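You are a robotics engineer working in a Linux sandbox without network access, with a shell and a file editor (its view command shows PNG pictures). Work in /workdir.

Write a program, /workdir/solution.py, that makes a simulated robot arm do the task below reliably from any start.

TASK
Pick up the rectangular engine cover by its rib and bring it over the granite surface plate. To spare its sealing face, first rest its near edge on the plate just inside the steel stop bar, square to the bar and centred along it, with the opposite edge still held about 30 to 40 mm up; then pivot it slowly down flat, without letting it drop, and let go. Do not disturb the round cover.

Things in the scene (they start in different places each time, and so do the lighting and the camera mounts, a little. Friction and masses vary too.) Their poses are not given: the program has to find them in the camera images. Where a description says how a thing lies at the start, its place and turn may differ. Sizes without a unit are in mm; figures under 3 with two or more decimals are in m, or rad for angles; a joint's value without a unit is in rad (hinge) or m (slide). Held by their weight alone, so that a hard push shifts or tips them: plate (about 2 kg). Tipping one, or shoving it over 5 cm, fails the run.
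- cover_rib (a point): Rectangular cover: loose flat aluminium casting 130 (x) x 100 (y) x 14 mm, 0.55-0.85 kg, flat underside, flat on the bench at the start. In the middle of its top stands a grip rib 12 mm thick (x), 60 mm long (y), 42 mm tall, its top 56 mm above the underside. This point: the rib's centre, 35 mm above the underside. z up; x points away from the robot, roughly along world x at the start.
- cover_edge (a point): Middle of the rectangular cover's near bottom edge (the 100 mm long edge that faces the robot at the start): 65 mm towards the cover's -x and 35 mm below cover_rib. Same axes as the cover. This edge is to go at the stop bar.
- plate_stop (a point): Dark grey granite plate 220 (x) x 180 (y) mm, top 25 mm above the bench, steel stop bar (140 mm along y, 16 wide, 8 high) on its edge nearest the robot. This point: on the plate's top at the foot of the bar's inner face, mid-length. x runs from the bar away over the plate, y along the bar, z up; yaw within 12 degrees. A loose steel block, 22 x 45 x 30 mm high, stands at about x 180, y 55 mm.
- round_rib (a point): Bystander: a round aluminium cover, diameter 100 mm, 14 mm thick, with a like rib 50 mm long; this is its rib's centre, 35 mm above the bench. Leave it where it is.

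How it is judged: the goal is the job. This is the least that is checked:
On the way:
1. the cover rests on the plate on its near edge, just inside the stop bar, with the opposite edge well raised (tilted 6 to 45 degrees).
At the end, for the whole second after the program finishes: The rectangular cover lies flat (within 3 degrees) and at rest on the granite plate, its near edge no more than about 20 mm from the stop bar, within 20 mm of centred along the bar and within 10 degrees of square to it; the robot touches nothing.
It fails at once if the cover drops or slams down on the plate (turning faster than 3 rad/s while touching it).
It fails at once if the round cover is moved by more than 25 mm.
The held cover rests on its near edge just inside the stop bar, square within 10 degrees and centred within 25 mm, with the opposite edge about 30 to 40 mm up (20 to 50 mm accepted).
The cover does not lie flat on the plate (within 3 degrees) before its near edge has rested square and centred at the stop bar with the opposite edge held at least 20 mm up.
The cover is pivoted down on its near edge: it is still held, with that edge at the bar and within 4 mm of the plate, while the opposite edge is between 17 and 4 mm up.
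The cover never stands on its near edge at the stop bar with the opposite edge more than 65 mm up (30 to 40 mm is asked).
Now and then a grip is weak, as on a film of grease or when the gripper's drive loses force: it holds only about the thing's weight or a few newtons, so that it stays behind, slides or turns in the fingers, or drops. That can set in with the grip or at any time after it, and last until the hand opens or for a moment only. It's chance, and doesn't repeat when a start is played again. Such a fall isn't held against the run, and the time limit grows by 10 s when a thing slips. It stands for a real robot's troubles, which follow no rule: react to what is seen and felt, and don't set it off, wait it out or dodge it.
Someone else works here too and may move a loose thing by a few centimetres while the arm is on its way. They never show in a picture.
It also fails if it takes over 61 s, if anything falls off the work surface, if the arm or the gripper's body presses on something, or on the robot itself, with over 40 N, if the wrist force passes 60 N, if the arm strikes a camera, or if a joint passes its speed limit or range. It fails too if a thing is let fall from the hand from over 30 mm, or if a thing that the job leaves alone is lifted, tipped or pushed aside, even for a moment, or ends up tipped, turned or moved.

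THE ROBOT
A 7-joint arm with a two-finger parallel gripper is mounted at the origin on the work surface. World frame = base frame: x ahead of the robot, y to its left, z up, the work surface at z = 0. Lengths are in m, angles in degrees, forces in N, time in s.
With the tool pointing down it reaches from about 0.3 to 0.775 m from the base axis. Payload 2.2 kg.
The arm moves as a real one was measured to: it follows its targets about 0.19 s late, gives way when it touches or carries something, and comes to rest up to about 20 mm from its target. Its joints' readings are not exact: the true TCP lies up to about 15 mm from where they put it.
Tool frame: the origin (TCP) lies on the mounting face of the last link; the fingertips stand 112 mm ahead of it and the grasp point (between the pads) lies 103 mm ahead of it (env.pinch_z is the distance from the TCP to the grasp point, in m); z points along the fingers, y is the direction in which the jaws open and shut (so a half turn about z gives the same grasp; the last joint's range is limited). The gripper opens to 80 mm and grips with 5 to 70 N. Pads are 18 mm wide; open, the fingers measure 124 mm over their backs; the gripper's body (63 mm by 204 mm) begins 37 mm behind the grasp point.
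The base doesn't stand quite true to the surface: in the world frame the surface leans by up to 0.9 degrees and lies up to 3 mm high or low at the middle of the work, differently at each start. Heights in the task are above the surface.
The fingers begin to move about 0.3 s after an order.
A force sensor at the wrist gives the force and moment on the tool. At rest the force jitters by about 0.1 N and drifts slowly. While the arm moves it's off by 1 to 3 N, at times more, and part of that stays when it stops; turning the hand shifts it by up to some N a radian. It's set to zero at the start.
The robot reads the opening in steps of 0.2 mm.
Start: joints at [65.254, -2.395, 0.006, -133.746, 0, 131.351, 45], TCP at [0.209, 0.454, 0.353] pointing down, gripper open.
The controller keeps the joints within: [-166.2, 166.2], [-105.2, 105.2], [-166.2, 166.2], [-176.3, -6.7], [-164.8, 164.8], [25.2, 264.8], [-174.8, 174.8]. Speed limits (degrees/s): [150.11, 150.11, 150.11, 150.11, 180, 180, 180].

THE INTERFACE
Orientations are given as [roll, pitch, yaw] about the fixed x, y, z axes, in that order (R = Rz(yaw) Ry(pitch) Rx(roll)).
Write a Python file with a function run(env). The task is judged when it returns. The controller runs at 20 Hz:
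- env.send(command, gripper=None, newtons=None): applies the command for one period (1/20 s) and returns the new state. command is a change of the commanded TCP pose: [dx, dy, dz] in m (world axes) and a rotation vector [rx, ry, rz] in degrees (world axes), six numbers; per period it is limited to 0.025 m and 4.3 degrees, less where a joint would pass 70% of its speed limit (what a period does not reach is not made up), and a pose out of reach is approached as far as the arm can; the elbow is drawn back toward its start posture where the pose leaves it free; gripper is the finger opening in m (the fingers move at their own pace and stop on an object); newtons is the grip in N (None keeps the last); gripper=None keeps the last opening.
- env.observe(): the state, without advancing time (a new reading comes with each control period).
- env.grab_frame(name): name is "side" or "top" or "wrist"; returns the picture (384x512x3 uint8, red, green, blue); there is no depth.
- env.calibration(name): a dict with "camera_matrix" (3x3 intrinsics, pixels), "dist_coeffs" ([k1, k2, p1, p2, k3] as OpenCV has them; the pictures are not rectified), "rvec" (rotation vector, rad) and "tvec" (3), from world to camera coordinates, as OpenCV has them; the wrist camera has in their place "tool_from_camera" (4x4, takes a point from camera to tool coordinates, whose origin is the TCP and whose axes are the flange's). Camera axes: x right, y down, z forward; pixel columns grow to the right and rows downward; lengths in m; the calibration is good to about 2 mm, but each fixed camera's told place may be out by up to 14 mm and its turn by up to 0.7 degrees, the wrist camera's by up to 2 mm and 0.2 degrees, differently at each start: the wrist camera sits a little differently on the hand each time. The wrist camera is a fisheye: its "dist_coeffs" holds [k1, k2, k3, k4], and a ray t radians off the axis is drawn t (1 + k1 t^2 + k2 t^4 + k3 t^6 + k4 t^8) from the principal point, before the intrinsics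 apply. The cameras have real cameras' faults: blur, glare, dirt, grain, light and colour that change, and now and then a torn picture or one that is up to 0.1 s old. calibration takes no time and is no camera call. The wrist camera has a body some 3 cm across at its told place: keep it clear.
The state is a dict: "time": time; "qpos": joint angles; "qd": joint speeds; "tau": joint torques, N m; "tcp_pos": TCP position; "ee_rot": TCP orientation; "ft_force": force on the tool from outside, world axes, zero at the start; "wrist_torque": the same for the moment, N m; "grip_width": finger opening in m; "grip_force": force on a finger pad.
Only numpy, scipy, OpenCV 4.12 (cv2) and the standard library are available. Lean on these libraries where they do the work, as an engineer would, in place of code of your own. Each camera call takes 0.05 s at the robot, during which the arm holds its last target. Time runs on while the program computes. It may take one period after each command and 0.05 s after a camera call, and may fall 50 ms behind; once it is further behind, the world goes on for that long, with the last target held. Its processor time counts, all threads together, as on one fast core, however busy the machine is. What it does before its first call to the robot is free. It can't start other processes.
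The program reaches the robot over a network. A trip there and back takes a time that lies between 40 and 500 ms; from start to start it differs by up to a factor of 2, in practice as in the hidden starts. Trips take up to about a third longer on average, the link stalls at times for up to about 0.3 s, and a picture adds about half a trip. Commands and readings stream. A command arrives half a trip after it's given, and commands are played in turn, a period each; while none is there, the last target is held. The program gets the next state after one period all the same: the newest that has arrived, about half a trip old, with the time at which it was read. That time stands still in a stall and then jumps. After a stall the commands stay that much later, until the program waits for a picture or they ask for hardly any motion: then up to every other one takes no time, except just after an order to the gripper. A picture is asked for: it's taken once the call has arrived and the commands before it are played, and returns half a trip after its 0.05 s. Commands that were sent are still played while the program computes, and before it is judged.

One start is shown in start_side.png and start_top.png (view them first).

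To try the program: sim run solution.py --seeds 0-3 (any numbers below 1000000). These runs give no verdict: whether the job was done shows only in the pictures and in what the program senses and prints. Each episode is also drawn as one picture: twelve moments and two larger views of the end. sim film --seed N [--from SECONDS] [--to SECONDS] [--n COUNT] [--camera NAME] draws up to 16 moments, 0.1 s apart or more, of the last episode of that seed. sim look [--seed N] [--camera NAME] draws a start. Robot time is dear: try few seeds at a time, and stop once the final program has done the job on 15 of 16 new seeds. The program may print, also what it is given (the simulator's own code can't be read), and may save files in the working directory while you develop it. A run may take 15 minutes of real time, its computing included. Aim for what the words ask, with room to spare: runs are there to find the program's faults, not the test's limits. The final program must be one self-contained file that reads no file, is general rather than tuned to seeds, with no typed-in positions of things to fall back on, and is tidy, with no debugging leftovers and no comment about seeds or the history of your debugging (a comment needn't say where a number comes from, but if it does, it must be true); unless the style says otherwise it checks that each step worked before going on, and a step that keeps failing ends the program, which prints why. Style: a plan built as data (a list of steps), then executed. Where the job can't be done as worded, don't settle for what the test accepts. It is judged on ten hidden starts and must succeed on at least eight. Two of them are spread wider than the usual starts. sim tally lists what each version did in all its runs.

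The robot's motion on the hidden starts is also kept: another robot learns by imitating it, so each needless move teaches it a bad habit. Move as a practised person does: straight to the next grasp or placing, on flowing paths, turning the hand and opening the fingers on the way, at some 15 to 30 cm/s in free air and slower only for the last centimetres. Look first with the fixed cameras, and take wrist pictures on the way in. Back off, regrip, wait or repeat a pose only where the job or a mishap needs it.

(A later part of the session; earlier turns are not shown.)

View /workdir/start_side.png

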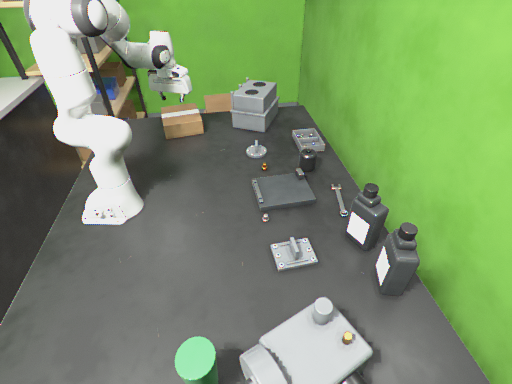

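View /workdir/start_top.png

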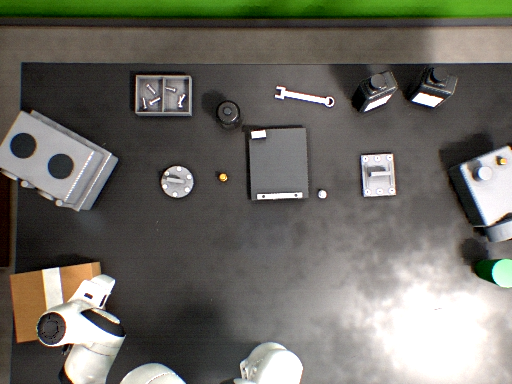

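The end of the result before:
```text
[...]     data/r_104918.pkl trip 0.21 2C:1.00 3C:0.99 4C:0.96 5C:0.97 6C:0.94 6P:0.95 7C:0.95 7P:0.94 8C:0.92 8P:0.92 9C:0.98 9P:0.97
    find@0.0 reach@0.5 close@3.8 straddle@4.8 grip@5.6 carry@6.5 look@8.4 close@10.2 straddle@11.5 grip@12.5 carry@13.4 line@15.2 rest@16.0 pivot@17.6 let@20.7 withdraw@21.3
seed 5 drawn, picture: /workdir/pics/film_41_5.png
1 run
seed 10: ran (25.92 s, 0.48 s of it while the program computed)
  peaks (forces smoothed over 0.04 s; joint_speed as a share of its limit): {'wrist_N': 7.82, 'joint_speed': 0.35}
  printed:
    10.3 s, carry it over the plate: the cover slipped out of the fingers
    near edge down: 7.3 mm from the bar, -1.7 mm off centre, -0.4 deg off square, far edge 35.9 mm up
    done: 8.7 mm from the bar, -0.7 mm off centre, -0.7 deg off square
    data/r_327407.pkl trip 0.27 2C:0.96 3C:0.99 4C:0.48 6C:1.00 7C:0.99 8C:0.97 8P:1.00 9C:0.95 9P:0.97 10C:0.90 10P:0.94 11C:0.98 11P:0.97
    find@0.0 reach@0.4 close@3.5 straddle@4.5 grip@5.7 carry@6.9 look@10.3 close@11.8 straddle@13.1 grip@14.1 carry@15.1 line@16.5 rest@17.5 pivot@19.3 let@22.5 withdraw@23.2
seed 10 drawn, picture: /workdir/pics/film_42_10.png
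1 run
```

```bash
cd /workdir; python3 show.py 477273 4.6 7.5 1 | cut -c1-150; python3 show.py 477273 15.8 21 3 | cut -c1-200|head -45; python3 show.py 104918; sim film --seed 5 --from 7.4 --to 13.5 --n 12 --camera side
```

View /workdir/m.png

```text
 4.60 z  47 e   -1.3   -1.2    6.7   -0.0    0.1    0.0 |tr    6.2   -4.5   -0.2 |F    0.7   -0.0    0.6 |M   -3.1    1.3 |g   55.0    0.0 |ed -105.4 
 4.65 z  44 e   -1.3   -1.1    4.0   -0.1    0.1    0.0 |tr    6.3   -4.5   -0.2 |F    1.0   -0.0   -0.0 |M   -3.9    0.7 |g   55.0    0.0 |ed -105.5 
== grip the rib
-- grip 0.0
 4.71 z  41 e   -1.2   -1.0    1.0   -0.1    0.1    0.0 |tr    6.4   -4.5   -0.2 |F    1.0    0.4   -0.2 |M   -3.8    1.2 |g   55.0    0.0 |ed -105.5 
 4.76 z  39 e   -1.0   -0.8   -1.0   -0.1    0.1    0.0 |tr    6.5   -4.5   -0.2 |F    1.0    0.3   -0.9 |M   -3.0    0.2 |g   55.0    0.0 |ed -105.4 
 4.81 z  37 e   -0.7   -0.6   -2.5   -0.0    0.2    0.0 |tr    6.6   -4.5   -0.2 |F    1.3    0.3   -0.5 |M   -3.0   -0.2 |g   55.0    0.0 |ed -105.3 
 4.86 z  36 e   -0.4   -0.3   -3.4   -0.0    0.2    0.0 |tr    6.7   -4.4   -0.2 |F    1.2    0.2   -0.0 |M   -2.2    0.3 |g   55.0    0.0 |ed -105.0 
 4.90 z  36 e   -0.1   -0.1   -3.9    0.0    0.2    0.0 |tr    6.7   -4.2   -0.3 |F    1.4    0.1   -0.2 |M   -3.0    0.1 |g   55.0    0.0 |ed -104.7 
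 4.96 z  36 e    0.2    0.2   -4.1    0.1    0.2   -0.0 |tr    6.8   -3.9   -0.3 |F    0.9    0.6    0.2 |M   -3.1    0.3 |g   55.0    0.0 |ed -104.5 
 4.99 z  36 e    0.5    0.4   -4.1    0.1    0.2   -0.0 |tr    6.8   -3.5   -0.3 |F    0.7    0.0    0.2 |M   -2.9    0.3 |g   55.0    0.0 |ed -104.1 
 5.07 z  36 e    0.9    0.8   -3.8    0.2    0.1   -0.0 |tr    6.7   -3.2   -0.3 |F    1.0    0.1    0.1 |M   -2.7    0.1 |g   54.2    0.0 |ed -103.9 
 5.11 z  36 e    1.1    1.0   -3.6    0.2    0.1   -0.0 |tr    6.7   -2.8   -0.3 |F    0.9   -0.0   -0.0 |M   -3.0   -0.1 |g   51.7    0.0 |ed -103.5 
 5.14 z  36 e    1.3    1.1   -3.5    0.2    0.1   -0.1 |tr    6.6   -2.4   -0.3 |F    1.2   -0.2    0.2 |M   -3.4    0.3 |g   48.8    0.0 |ed -103.3 
 5.21 z  36 e    1.5    1.3   -3.3    0.3    0.1   -0.1 |tr    6.5   -2.1   -0.3 |F    1.1   -0.2   -0.0 |M   -4.3    0.1 |g   42.6    0.0 |ed -103.1 
 5.25 z  36 e    1.6    1.4   -3.3    0.3    0.1   -0.1 |tr    6.4   -1.7   -0.4 |F    1.2    0.0    0.2 |M   -3.5    0.2 |g   38.4    0.0 |ed -102.9 
 5.31 z  36 e    1.6    1.4   -3.3    0.3    0.1   -0.1 |tr    6.2   -1.4   -0.4 |F    1.1    0.1    0.1 |M   -3.2   -0.0 |g   32.6    0.0 |ed -102.8 
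 5.37 z  36 e    1.6    1.5   -3.3    0.3    0.1   -0.1 |tr    6.1   -1.0   -0.4 |F    0.8   -0.2   -0.0 |M   -4.6    0.5 |g   26.8    0.0 |ed -102.8 
 5.42 z  36 e    1.6    1.5   -3.3    0.3    0.1   -0.1 |tr    5.9   -0.7   -0.4 |F    1.0   -0.4    0.0 |M   -3.9    0.2 |g   21.8    0.0 |ed -102.8 
 5.45 z  36 e    1.6    1.5   -3.3    0.3    0.1   -0.1 |tr    5.8   -0.4   -0.4 |F    1.2   -0.1    0.2 |M   -3.5    0.8 |g   18.6    0.0 |ed -102.8 
 5.50 z  36 e    1.6    1.5   -3.3    0.3    0.1   -0.0 |tr    5.6   -0.1   -0.4 |F    1.4   -0.2   -0.1 |M   -4.0   -0.3 |g   13.5    0.0 |ed -102.9 
 5.56 z  36 e    1.6    1.5   -3.3    0.3    0.1    0.0 |tr    5.4    0.3   -0.4 |F    0.9   -0.1   -0.5 |M   -8.6   14.8 |g   11.6   65.0 |ed -102.8 
== carry it over the plate
 5.61 z  36 e    1.6    1.5   -4.6    0.3    0.1    0.1 |tr    5.3   16.8   -0.4 |F    1.0    0.0   -0.3 |M   -3.2   13.0 |g   11.6   65.0 |ed -102.4 
 5.66 z  36 e    1.6    1.5   -7.1    0.3    0.1    0.1 |tr    5.1   17.1   -0.4 |F    0.8    0.1   -0.1 |M   -0.9   12.1 |g   11.6   65.0 |ed -102.4 
 5.70 z  36 e    1.6    1.6  -10.8    0.3    0.1    0.2 |tr    5.0   17.4   -0.5 |F    0.9    0.2   -0.2 |M    0.2   12.3 |g   11.6   65.0 |ed -102.4 
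 5.75 z  36 e    1.6    1.8  -15.8    0.2    0.1    0.3 |tr    4.8   17.6   -0.5 |F    1.2    0.2   -2.6 |M    2.1    7.3 |g   11.8   23.5 |ed -102.3 
 5.81 z  37 e    1.9    2.6  -20.9    0.2   -0.0    0.4 |tr    4.7   17.7   -0.5 |F    0.8   -0.3   -2.2 |M  -14.9   28.6 |g   11.8   19.0 |ed -102.3 
 5.84 z  39 e    2.2    3.7  -27.0    0.3   -0.1    0.6 |tr    4.6   17.8   -0.5 |F    0.3   -0.2   -2.6 |M  -14.2   32.4 |g   11.8   18.7 |ed -101.7 
 5.90 z  42 e    2.8    5.9  -32.2    0.4   -0.2    0.8 |tr    4.5   17.9   -0.5 |F    0.3    0.1   -2.1 |M  -15.4   35.4 |g   11.8   18.6 |ed -101.0 
 5.96 z  47 e    2.9    9.0  -37.3    0.4   -0.2    1.0 |tr    4.4   18.0   -0.5 |F    0.5   -0.4   -2.4 |M  -16.2   37.9 |g   12.0   18.6 |ed  -99.9 
 6.00 z  51 e    2.4   13.2  -43.9    0.4   -0.1    1.3 |tr    4.2   18.0   -0.4 |F    0.5   -0.6   -2.3 |M  -15.5   39.6 |g   12.0   18.6 |ed  -99.0 
 6.06 z  57 e    1.5   19.6  -47.5    0.5    0.2    1.6 |tr    4.1   18.0   -0.4 |F   -0.3   -1.1   -2.4 |M  -13.5   34.6 |g   11.8   18.6 |ed  -98.4 
 6.11 z  64 e   -0.0   27.9  -48.9    0.5    0.5    2.1 |tr    4.0   18.0   -0.4 |F   -0.2   -0.9   -1.6 |M   -9.1   25.3 |g   11.8   18.6 |ed  -97.4 
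 6.16 z  72 e   -1.9   37.8  -46.3    0.5    0.8    2.6 |tr    3.9   18.0   -0.4 |F    1.1    0.4   -1.1 |M   -3.7    5.7 |g    8.4    0.0 |ed  -96.3 
== look for the cover again
-- grip 0.055
 6.21 z  81 e    0.1   37.3  -38.2    0.7    0.7    2.6 |tr    3.8    0.3   -0.4 |F   -0.0    1.0   -0.0 |M    2.9    5.1 |g    2.9    0.0 |ed  -95.0 
 6.26 z  92 e    2.6   35.5  -30.1    0.8    0.4    2.4 |tr    3.7    0.3   -0.4 |F    0.6    1.7    0.2 |M    6.7    5.0 |g    1.1    0.0 |ed  -92.9 
 6.31 z 103 e    5.5   31.8  -23.0    1.0    0.1    2.1 |tr    3.6    0.3   -0.4 |F    1.2    2.3   -0.1 |M    8.4    6.9 |g    0.5    0.0 |ed  -90.2 
 6.36 z 113 e    8.7   26.1  -17.8    1.1   -0.3    1.7 |tr    3.5    0.4   -0.4 |F    2.6    1.3    1.6 |M   -0.3   -0.6 |g    0.5    0.0 |ed  -87.0 
 6.42 z 121 e   11.4   18.3  -16.4    1.3   -0.8    1.0 |tr    3.4    0.4   -0.4 |F    1.8   -0.9    2.1 |M   -9.5   -6.8 |g    0.5    0.0 |ed  -83.6 
 6.46 z 123 e   12.1   12.9  -20.7    1.3   -1.0    0.5 |tr    3.2    0.4   -0.4 |F    1.9   -0.8    1.1 |M  -16.4   -0.3 |g    0.5    0.0 |ed  -80.5 
 6.50 z 124 e   12.0    8.4  -25.8    1.2   -1.0    0.2 |tr    3.1    0.4   -0.4 |F    1.7   -1.7    0.6 |M  -17.9    2.2 |g    0.5    0.0 |ed  -79.8 
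 6.56 z 124 e   11.4    4.3  -30.8    1.1   -1.1   -0.1 |tr    2.9    0.4   -0.4 |F    1.3   -0.9   -0.7 |M  -16.7    5.1 |g    0.5    0.0 |ed  -79.9 
 6.61 z 125 e   10.8    2.4  -34.8    1.1   -1.1   -0.2 |tr    2.6    0.4   -0.3 |F    1.1   -0.8   -0.8 |M  -13.3    6.4 |g    3.3    0.0 |ed  -80.6 
 6.66 z 127 e   10.4    1.5  -37.1    1.0   -1.2   -0.3 |tr    2.2    0.5   -0.3 |F    0.6    0.2   -0.8 |M   -5.0    6.9 |g    7.5    0.0 |ed  -81.3 
 6.71 z 130 e   10.2    0.6  -37.4    0.9   -1.2   -0.3 |tr    1.7    0.6   -0.3 |F    1.8   -0.3   -1.0 |M   -7.5    4.7 |g   12.0    0.0 |ed  -82.0 
 6.74 z 133 e   10.2   -0.4  -37.5    0.9   -1.4   -0.5 |tr    1.3    0.9   -0.3 |F    1.5    0.5   -0.5 |M   -5.0    5.0 |g   15.3    0.0 |ed  -82.6 
 6.81 z 140 e    9.7   -1.4  -32.9    0.8   -1.4   -0.6 |tr    0.8    1.2   -0.2 |F    0.5   -0.4   -0.6 |M   -6.5    3.0 |g   22.0    0.0 |ed  -82.9 
 6.86 z 145 e    9.1   -2.2  -28.7    0.8   -1.5   -0.7 |tr    0.3    1.5   -0.2 |F    0.9   -0.8    0.1 |M   -6.6    2.3 |g   26.9    0.0 |ed  -83.9 
 6.91 z 151 e    8.3   -2.8  -23.8    0.8   -1.5   -0.8 |tr   -0.1    1.8   -0.2 |F    0.9   -0.2    0.2 |M   -6.7    1.8 |g   32.0    0.0 |ed  -84.9 
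 6.96 z 156 e    7.3   -2.9  -18.8    0.8   -1.5   -0.9 |tr   -0.5    2.2   -0.1 |F    0.9   -0.0    0.8 |M   -6.1    2.5 |g   36.9    0.0 |ed  -86.1 
 7.01 z 161 e    6.0   -2.7  -14.1    0.8   -1.4   -0.8 |tr   -0.9    2.6   -0.1 |F    1.3    0.5    0.6 |M   -6.0    2.5 |g   41.9    0.0 |ed  -87.5 
 7.06 z 165 e    4.6   -2.4  -10.1    0.7   -1.2   -0.8 |tr   -1.2    3.0   -0.1 |F    1.3    0.0   -0.3 |M   -5.4    2.5 |g   47.0    0.0 |ed  -89.0 
 7.09 z 167 e    3.6   -1.9   -8.0    0.7   -1.1   -0.7 |tr   -1.6    3.4   -0.0 |F    0.9    0.3    0.5 |M   -4.7    1.5 |g   50.2    0.0 |ed  -90.6 
== close in on the rib
-- pic
 7.49 z 172 e   -2.2   -0.5   -1.6    0.4   -0.3   -0.3 |tr   -1.7    3.7   -0.0 |F    1.0   -0.2    0.5 |M   -6.0   -0.2 |g   55.0    0.0 |ed  -96.7 
2 reach over C 0.95 [447.6 301.1   3.3] [ 0.1 -0.1 15.7] inhand [  25.8   31.6 -150.8] [ 0.6 -0.4  1.5]
3 close in o C 0.92 [449.8 298.5   4.7] [-0.4 -0.5 16.1] inhand [  5.5   0.4 -88.5] [-0.0 -0.5 -0.2]
4 look for t C 0.99 [456.5 300.9   4.2] [ 0.3 -0.1 16.9] inhand [   4.4   24.9 -166.8] [-0.1  0.7  1.3]
5 close in o C 0.97 [458.4 301.9   0.7] [-1.1 -0.7 16.9] inhand [   9.7    5.1 -100.0] [-0.9 -1.5 -0.8]
6 carry it o C 0.81 [557.5 -50.6 116.0] [  0.1 -14.5  -4.0] inhand [ -1.7  -1.3 -29.4] [0.5 0.1 0.0]
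6 carry it o P 0.86 [476.8 -47.6  27.8] [-0.4 -0.1 -2.8]
7 line up wi C 0.74 [554.0 -49.9  77.5] [  0.6 -15.8  -3.1] inhand [ -1.5  -1.0 -30.2] [ 1.4 -0.2  0.1]
7 line up wi P 0.90 [475.7 -48.2  26.1] [-0.9  0.5 -2.4]
8 rest the n C 0.74 [544.7 -51.8  44.8] [ -0.7 -15.6  -1.9] inhand [ -1.9  -0.9 -30.6] [ 1.7 -0.2  0.3]
8 rest the n P 0.83 [476.2 -47.3  27.3] [-1.0  0.4 -2.2]
9 look for t C 0.96 [548.1 -55.5  29.2] [ 0.2 -0.6 -2.4] inhand [  -5.0   26.9 -142.5] [ 1.4 -0.5  1.0]
10 close in o C 0.97 [549.8 -54.6  28.4] [-1.3 -0.4 -2.7] inhand [  7.9   2.6 -97.2] [-1.4 -0.8 -0.9]
11 carry it o C 0.75 [573.4 -53.9 107.2] [ -1.2 -11.8  -1.9] inhand [ -1.4  -0.1 -34.0] [ 0.5 -0.1  0.1]
11 carry it o P 0.84 [476.6 -48.8  29.2] [-1.0  0.1 -2.8]
12 line up wi C 0.72 [547.0 -51.1  82.4] [ -1.8 -15.0  -2.5] inhand [ -1.5  -0.2 -33.7] [-0.0  0.0  0.1]
12 line up wi P 0.87 [475.6 -48.0  27.3] [-1.3  0.4 -2.6]
13 rest the n C 0.71 [542.6 -49.1  45.0] [ -0.2 -15.5  -2.7] inhand [ -2.3   0.4 -34.0] [1.1 0.2 0.0]
13 rest the n P 0.94 [475.9 -47.6  27.6] [-1.4  0.4 -2.2]
14 withdraw a C 0.85 [547.0 -49.7  29.2] [-1.1 -0.3 -3.4] inhand [  -8.9    2.4 -111.4] [1.3 0.0 0.1]
14 withdraw a P 0.91 [475.5 -49.7  29.4] [-1.2 -0.2 -2.7]
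== pivot it down
-- pic
16.00 z  75 e   -0.3    0.1    0.4   -0.0   -0.4   -0.0 |tr    5.1   -0.7   -1.4 |F   -0.1   -0.6    1.5 |M   11.8  105.3 |g   11.6   65.3 |ed    6.2   -2.0   -0.1    0.4   16.1   -0.1
16.14 z  75 e   -1.1    0.1    1.4   -0.0   -1.4   -0.0 |tr    5.1    0.3   -1.4 |F   -0.3   -0.8    1.5 |M   13.8  106.3 |g   11.6   65.3 |ed    6.2   -1.9   -0.1    0.4   16.1   -0.1
16.30 z  75 e   -1.9    0.1    2.5   -0.1   -2.5    0.0 |tr    5.1    1.6   -1.4 |F   -0.9   -0.6    1.2 |M   23.0  113.6 |g   11.6   65.3 |ed    6.2   -1.9   -0.1    0.4   16.1   -0.1
-- grip 0.0
16.46 z  75 e   -2.7    0.2    3.4   -0.1   -3.3    0.0 |tr    5.2    2.9   -1.2 |F    1.2    0.6   -5.4 |M   16.8   63.0 |g   12.2    5.0 |ed    6.2   -2.0   -0.0    0.3   16.1   -0.1
16.60 z  71 e   -4.1    1.0    0.5   -0.1   -3.2    0.1 |tr    5.8    2.2   -0.8 |F    2.4   -0.5   -4.7 |M   -2.2   29.8 |g   12.9    5.2 |ed    4.2   -1.3   -2.1    0.3   15.1   -0.1
16.75 z  68 e   -3.4    1.2   -1.1   -0.0   -2.7    0.1 |tr    6.5   -0.6   -0.4 |F    1.4   -0.4   -4.0 |M   -2.1   42.7 |g   13.3    5.4 |ed    4.8   -1.0   -3.7    0.3   13.6   -0.0
16.91 z  64 e   -2.2    1.5   -4.1    0.0   -2.3    0.1 |tr    7.2   -3.4    0.1 |F    1.9   -0.5   -4.1 |M   -4.3   26.0 |g   14.0    5.6 |ed    5.2   -0.7   -5.2    0.4   12.3   -0.0
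17.06 z  60 e   -0.6    1.7   -6.3    0.1   -2.0    0.1 |tr    7.7   -6.0    0.5 |F    1.2    0.3   -1.8 |M    1.1   33.0 |g   14.6    5.1 |ed    6.2   -0.3   -8.5    0.4   10.8    0.0
17.19 z  60 e   -0.5    1.8   -5.3    0.1   -1.9    0.1 |tr    7.7   -7.5    0.8 |F   -1.2    0.2    1.5 |M   -2.5   52.7 |g   14.2    4.6 |ed    7.0   -0.0   -7.6    0.4    9.6   -0.0
17.35 z  60 e   -0.4    1.9   -4.3    0.2   -1.7    0.1 |tr    7.7   -6.6    1.0 |F   -0.7    0.2    2.2 |M   -2.3   50.9 |g   13.8    4.7 |ed    6.9    0.1   -6.6    0.4    8.4   -0.0
17.49 z  60 e   -0.7    1.9   -3.2    0.2   -1.5    0.1 |tr    7.6   -5.0    1.2 |F   -0.8   -0.4    1.1 |M    0.4   48.1 |g   13.5    4.7 |ed    6.6    0.0   -5.3    0.4    7.2   -0.0
17.60 z  60 e   -1.1    1.9   -2.2    0.2   -1.5    0.1 |tr    7.6   -3.9    1.3 |F   -1.2   -0.1    0.3 |M    1.5   42.9 |g   13.3    4.7 |ed    6.0   -0.1   -4.0    0.3    5.9   -0.0
17.79 z  60 e   -0.9    1.8   -1.5    0.1   -0.8    0.1 |tr    7.6   -3.6    1.3 |F   -0.8    0.1    0.4 |M    2.9   42.5 |g   12.7    4.8 |ed    5.7   -0.1   -2.8    0.3    4.6   -0.0
17.95 z  60 e   -0.2    1.8   -0.7    0.1   -1.0    0.1 |tr    7.7   -3.0    1.4 |F   -0.7   -0.5    1.0 |M    1.1   38.0 |g   12.6    4.8 |ed    6.3   -0.1   -2.1    0.2    4.0   -0.0
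18.09 z  60 e   -0.2    1.8   -0.1    0.1   -0.9    0.1 |tr    7.7   -2.2    1.4 |F   -0.7    0.2    1.5 |M    4.3   39.7 |g   12.4    4.9 |ed    6.4   -0.2   -1.5    0.2    3.4   -0.0
18.23 z  60 e    0.1    1.7    0.5    0.0   -0.8    0.1 |tr    7.6   -1.2    1.5 |F   -0.6    0.3    1.3 |M   12.5   36.7 |g   12.4    4.9 |ed    6.6   -0.3   -0.7    0.1    2.6   -0.0
18.40 z  60 e    0.3    1.4    1.0   -0.0   -0.5    0.1 |tr    7.5    0.0    1.6 |F   -0.2    1.0    1.2 |M   21.8   32.4 |g   12.0    4.9 |ed    6.7   -0.6    0.1    0.0    1.9   -0.0
== look for the cover again
-- grip 0.055
18.55 z  60 e    0.1   -0.2   -0.0   -0.0    0.2   -0.0 |tr    6.6    0.5    1.9 |F   -0.1    0.9    0.8 |M   23.2   20.0 |g   12.0    5.0 |ed    6.8   -1.1    0.9   -0.0    1.1   -0.0
18.70 z  60 e    0.8   -1.0   -0.0   -0.1    0.7   -0.0 |tr    6.6    0.5    1.8 |F    0.1    1.0    0.0 |M   23.6    5.8 |g   12.0    5.0 |ed    7.1   -1.6    1.5   -0.1    0.6   -0.0
18.83 z  60 e    1.5   -1.8   -0.0   -0.1    0.9   -0.1 |tr    6.3    0.5    1.6 |F   -0.1    1.2   -0.3 |M   24.5    0.8 |g   12.0    5.0 |ed    7.7   -2.6    1.9   -0.2    0.3   -0.0
18.99 z  60 e    1.8   -2.4   -0.0   -0.2    0.9   -0.1 |tr    5.9    0.6    1.4 |F    0.4    0.4   -0.1 |M    6.6   -0.4 |g   12.4    0.0 |ed    8.2   -3.3    1.9   -0.2    0.2   -0.1
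19.16 z  59 e    1.8   -3.5   -0.0   -0.2    0.9   -0.1 |tr    5.4    0.6    1.1 |F    0.3   -0.2   -0.1 |M    3.2   -1.1 |g   26.2    0.0 |ed    8.3   -4.2    1.9   -0.3    0.2   -0.1
-- grip 0.055
19.30 z  59 e    1.7   -3.6   -7.6   -0.2    0.9   -0.1 |tr    4.9    0.6    0.8 |F    0.5    0.0    0.3 |M    3.3   -1.2 |g   40.2    0.0 |ed    8.2   -4.8    1.9   -0.3    0.2   -0.1
19.46 z  59 e    1.8   -2.3  -26.5   -0.2    0.9   -0.1 |tr    4.5    0.6    0.6 |F    0.4    0.2    0.2 |M    3.3   -0.6 |g   53.5    0.0 |ed    8.2   -4.1    1.8   -0.2    0.2   -0.1
19.60 z  59 e    2.1    0.4  -54.5   -0.3    0.9   -0.1 |tr    4.2    0.7    0.5 |F    0.4    0.7   -0.5 |M    4.0    0.4 |g   55.0    0.0 |ed    8.2   -3.0    1.7   -0.2    0.2   -0.1
19.75 z  67 e    5.5    4.0  -71.8   -0.6    0.2   -0.0 |tr    4.0    1.1    0.4 |F    0.3    0.3   -0.8 |M    4.5   -1.1 |g   55.0    0.0 |ed   10.4   -2.3    5.3   -0.2    0.6   -0.0
19.89 z  86 e    8.9    8.3  -70.9   -1.0   -0.2   -0.2 |tr    3.4    1.7    0.4 |F    0.1    0.5    0.6 |M    4.5    1.1 |g   55.0    0.0 |ed   13.9   -2.5   20.5   -0.1    1.1   -0.0
20.06 z 119 e   11.5   12.2  -49.8   -1.2   -0.5   -0.8 |tr    2.6    2.2    0.4 |F    0.2    1.0    0.8 |M    3.9    0.3 |g   55.0    0.0 |ed   16.1   -3.8   47.0    0.2    1.3   -0.4
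20.21 z 145 e   11.5   14.4  -28.8   -1.6   -0.7   -1.5 |tr    1.5    3.0    0.4 |F    1.0    0.6   -0.0 |M    2.8    0.7 |g   55.0    0.0 |ed   16.4   -7.3   78.6    0.6    1.4   -1.0
20.35 z 161 e    9.8   11.9  -13.5   -1.7   -0.6   -1.9 |tr    0.1    4.0    0.5 |F    0.9   -0.3    0.4 |M    2.6    0.7 |g   55.0    0.0 |ed   14.8  -12.3   97.7    0.9    1.4   -1.6
== close in on the rib
-- pic
20.95 z 173 e    3.3   -7.0   -0.5   -1.0    0.2   -0.9 |tr   -1.4    5.1    0.5 |F    0.5    0.1    0.1 |M   -2.5    0.5 |g   55.0    0.0 |ed    8.0  -34.3  114.5    1.6    0.6   -0.8
2 reach over C 0.95 [447.6 301.1   3.3] [ 0.1 -0.1 15.7] inhand [  25.8   31.6 -150.8] [ 0.6 -0.4  1.5]
3 close in o C 0.92 [449.8 298.5   4.7] [-0.4 -0.5 16.1] inhand [  5.5   0.4 -88.5] [-0.0 -0.5 -0.2]
4 look for t C 0.99 [456.5 300.9   4.2] [ 0.3 -0.1 16.9] inhand [   4.4   24.9 -166.8] [-0.1  0.7  1.3]
5 close in o C 0.97 [458.4 301.9   0.7] [-1.1 -0.7 16.9] inhand [   9.7    5.1 -100.0] [-0.9 -1.5 -0.8]
6 carry it o C 0.81 [557.5 -50.6 116.0] [  0.1 -14.5  -4.0] inhand [ -1.7  -1.3 -29.4] [0.5 0.1 0.0]
6 carry it o P 0.86 [476.8 -47.6  27.8] [-0.4 -0.1 -2.8]
2 reach over C 1.00 [581.3 -50.5  -4.0] [  0.2  -0.1 -24.5] inhand [  25.2    8.3 -161.4] [ 0.8 -0.2  1.1]
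3 close in o C 0.99 [580.7 -48.3   2.1] [  0.2  -0.3 -24.4] inhand [  2.1   4.2 -82.8] [ 0.5 -0.4  0.3]
4 look for t C 0.96 [515.0  25.5   3.0] [  0.1  -0.3 -15.4] inhand [ -11.0  -44.1 -174.9] [0.3 1.4 1.8]
5 close in o C 0.97 [514.7  26.7   3.1] [  0.1  -0.4 -15.3] inhand [ -1.2   2.2 -94.5] [ 0.8 -0.8  0.3]
6 carry it o C 0.94 [500.5 189.1 103.9] [  0.2 -13.3  -9.7] inhand [ -0.2  -0.5 -36.0] [ 0.4 -0.1  0.1]
6 carry it o P 0.95 [414.7 209.5  28.8] [-0.4  0.3 -9.7]
7 line up wi C 0.95 [487.2 194.4  83.1] [ -0.8 -14.8  -9.1] inhand [ -0.3  -0.5 -36.0] [ 0.3 -0.1  0.2]
7 line up wi P 0.94 [414.5 210.0  27.2] [ -0.1  -0.5 -10.0]
8 rest the n C 0.92 [483.0 199.4  47.6] [  0.1 -16.7  -9.6] inhand [ -0.7  -0.3 -35.9] [0.2 0.1 0.3]
8 rest the n P 0.92 [414.3 210.1  26.8] [-0.1 -0.5 -9.5]
9 withdraw a C 0.98 [488.2 198.3  30.3] [ 0.1 -0.5 -9.8] inhand [  -8.2   -2.5 -112.4] [0.5 0.3 0.2]
9 withdraw a P 0.97 [414.0 208.5  28.8] [ -0.1  -0.8 -10.0]
picture: /workdir/pics/part_0_5.png
```

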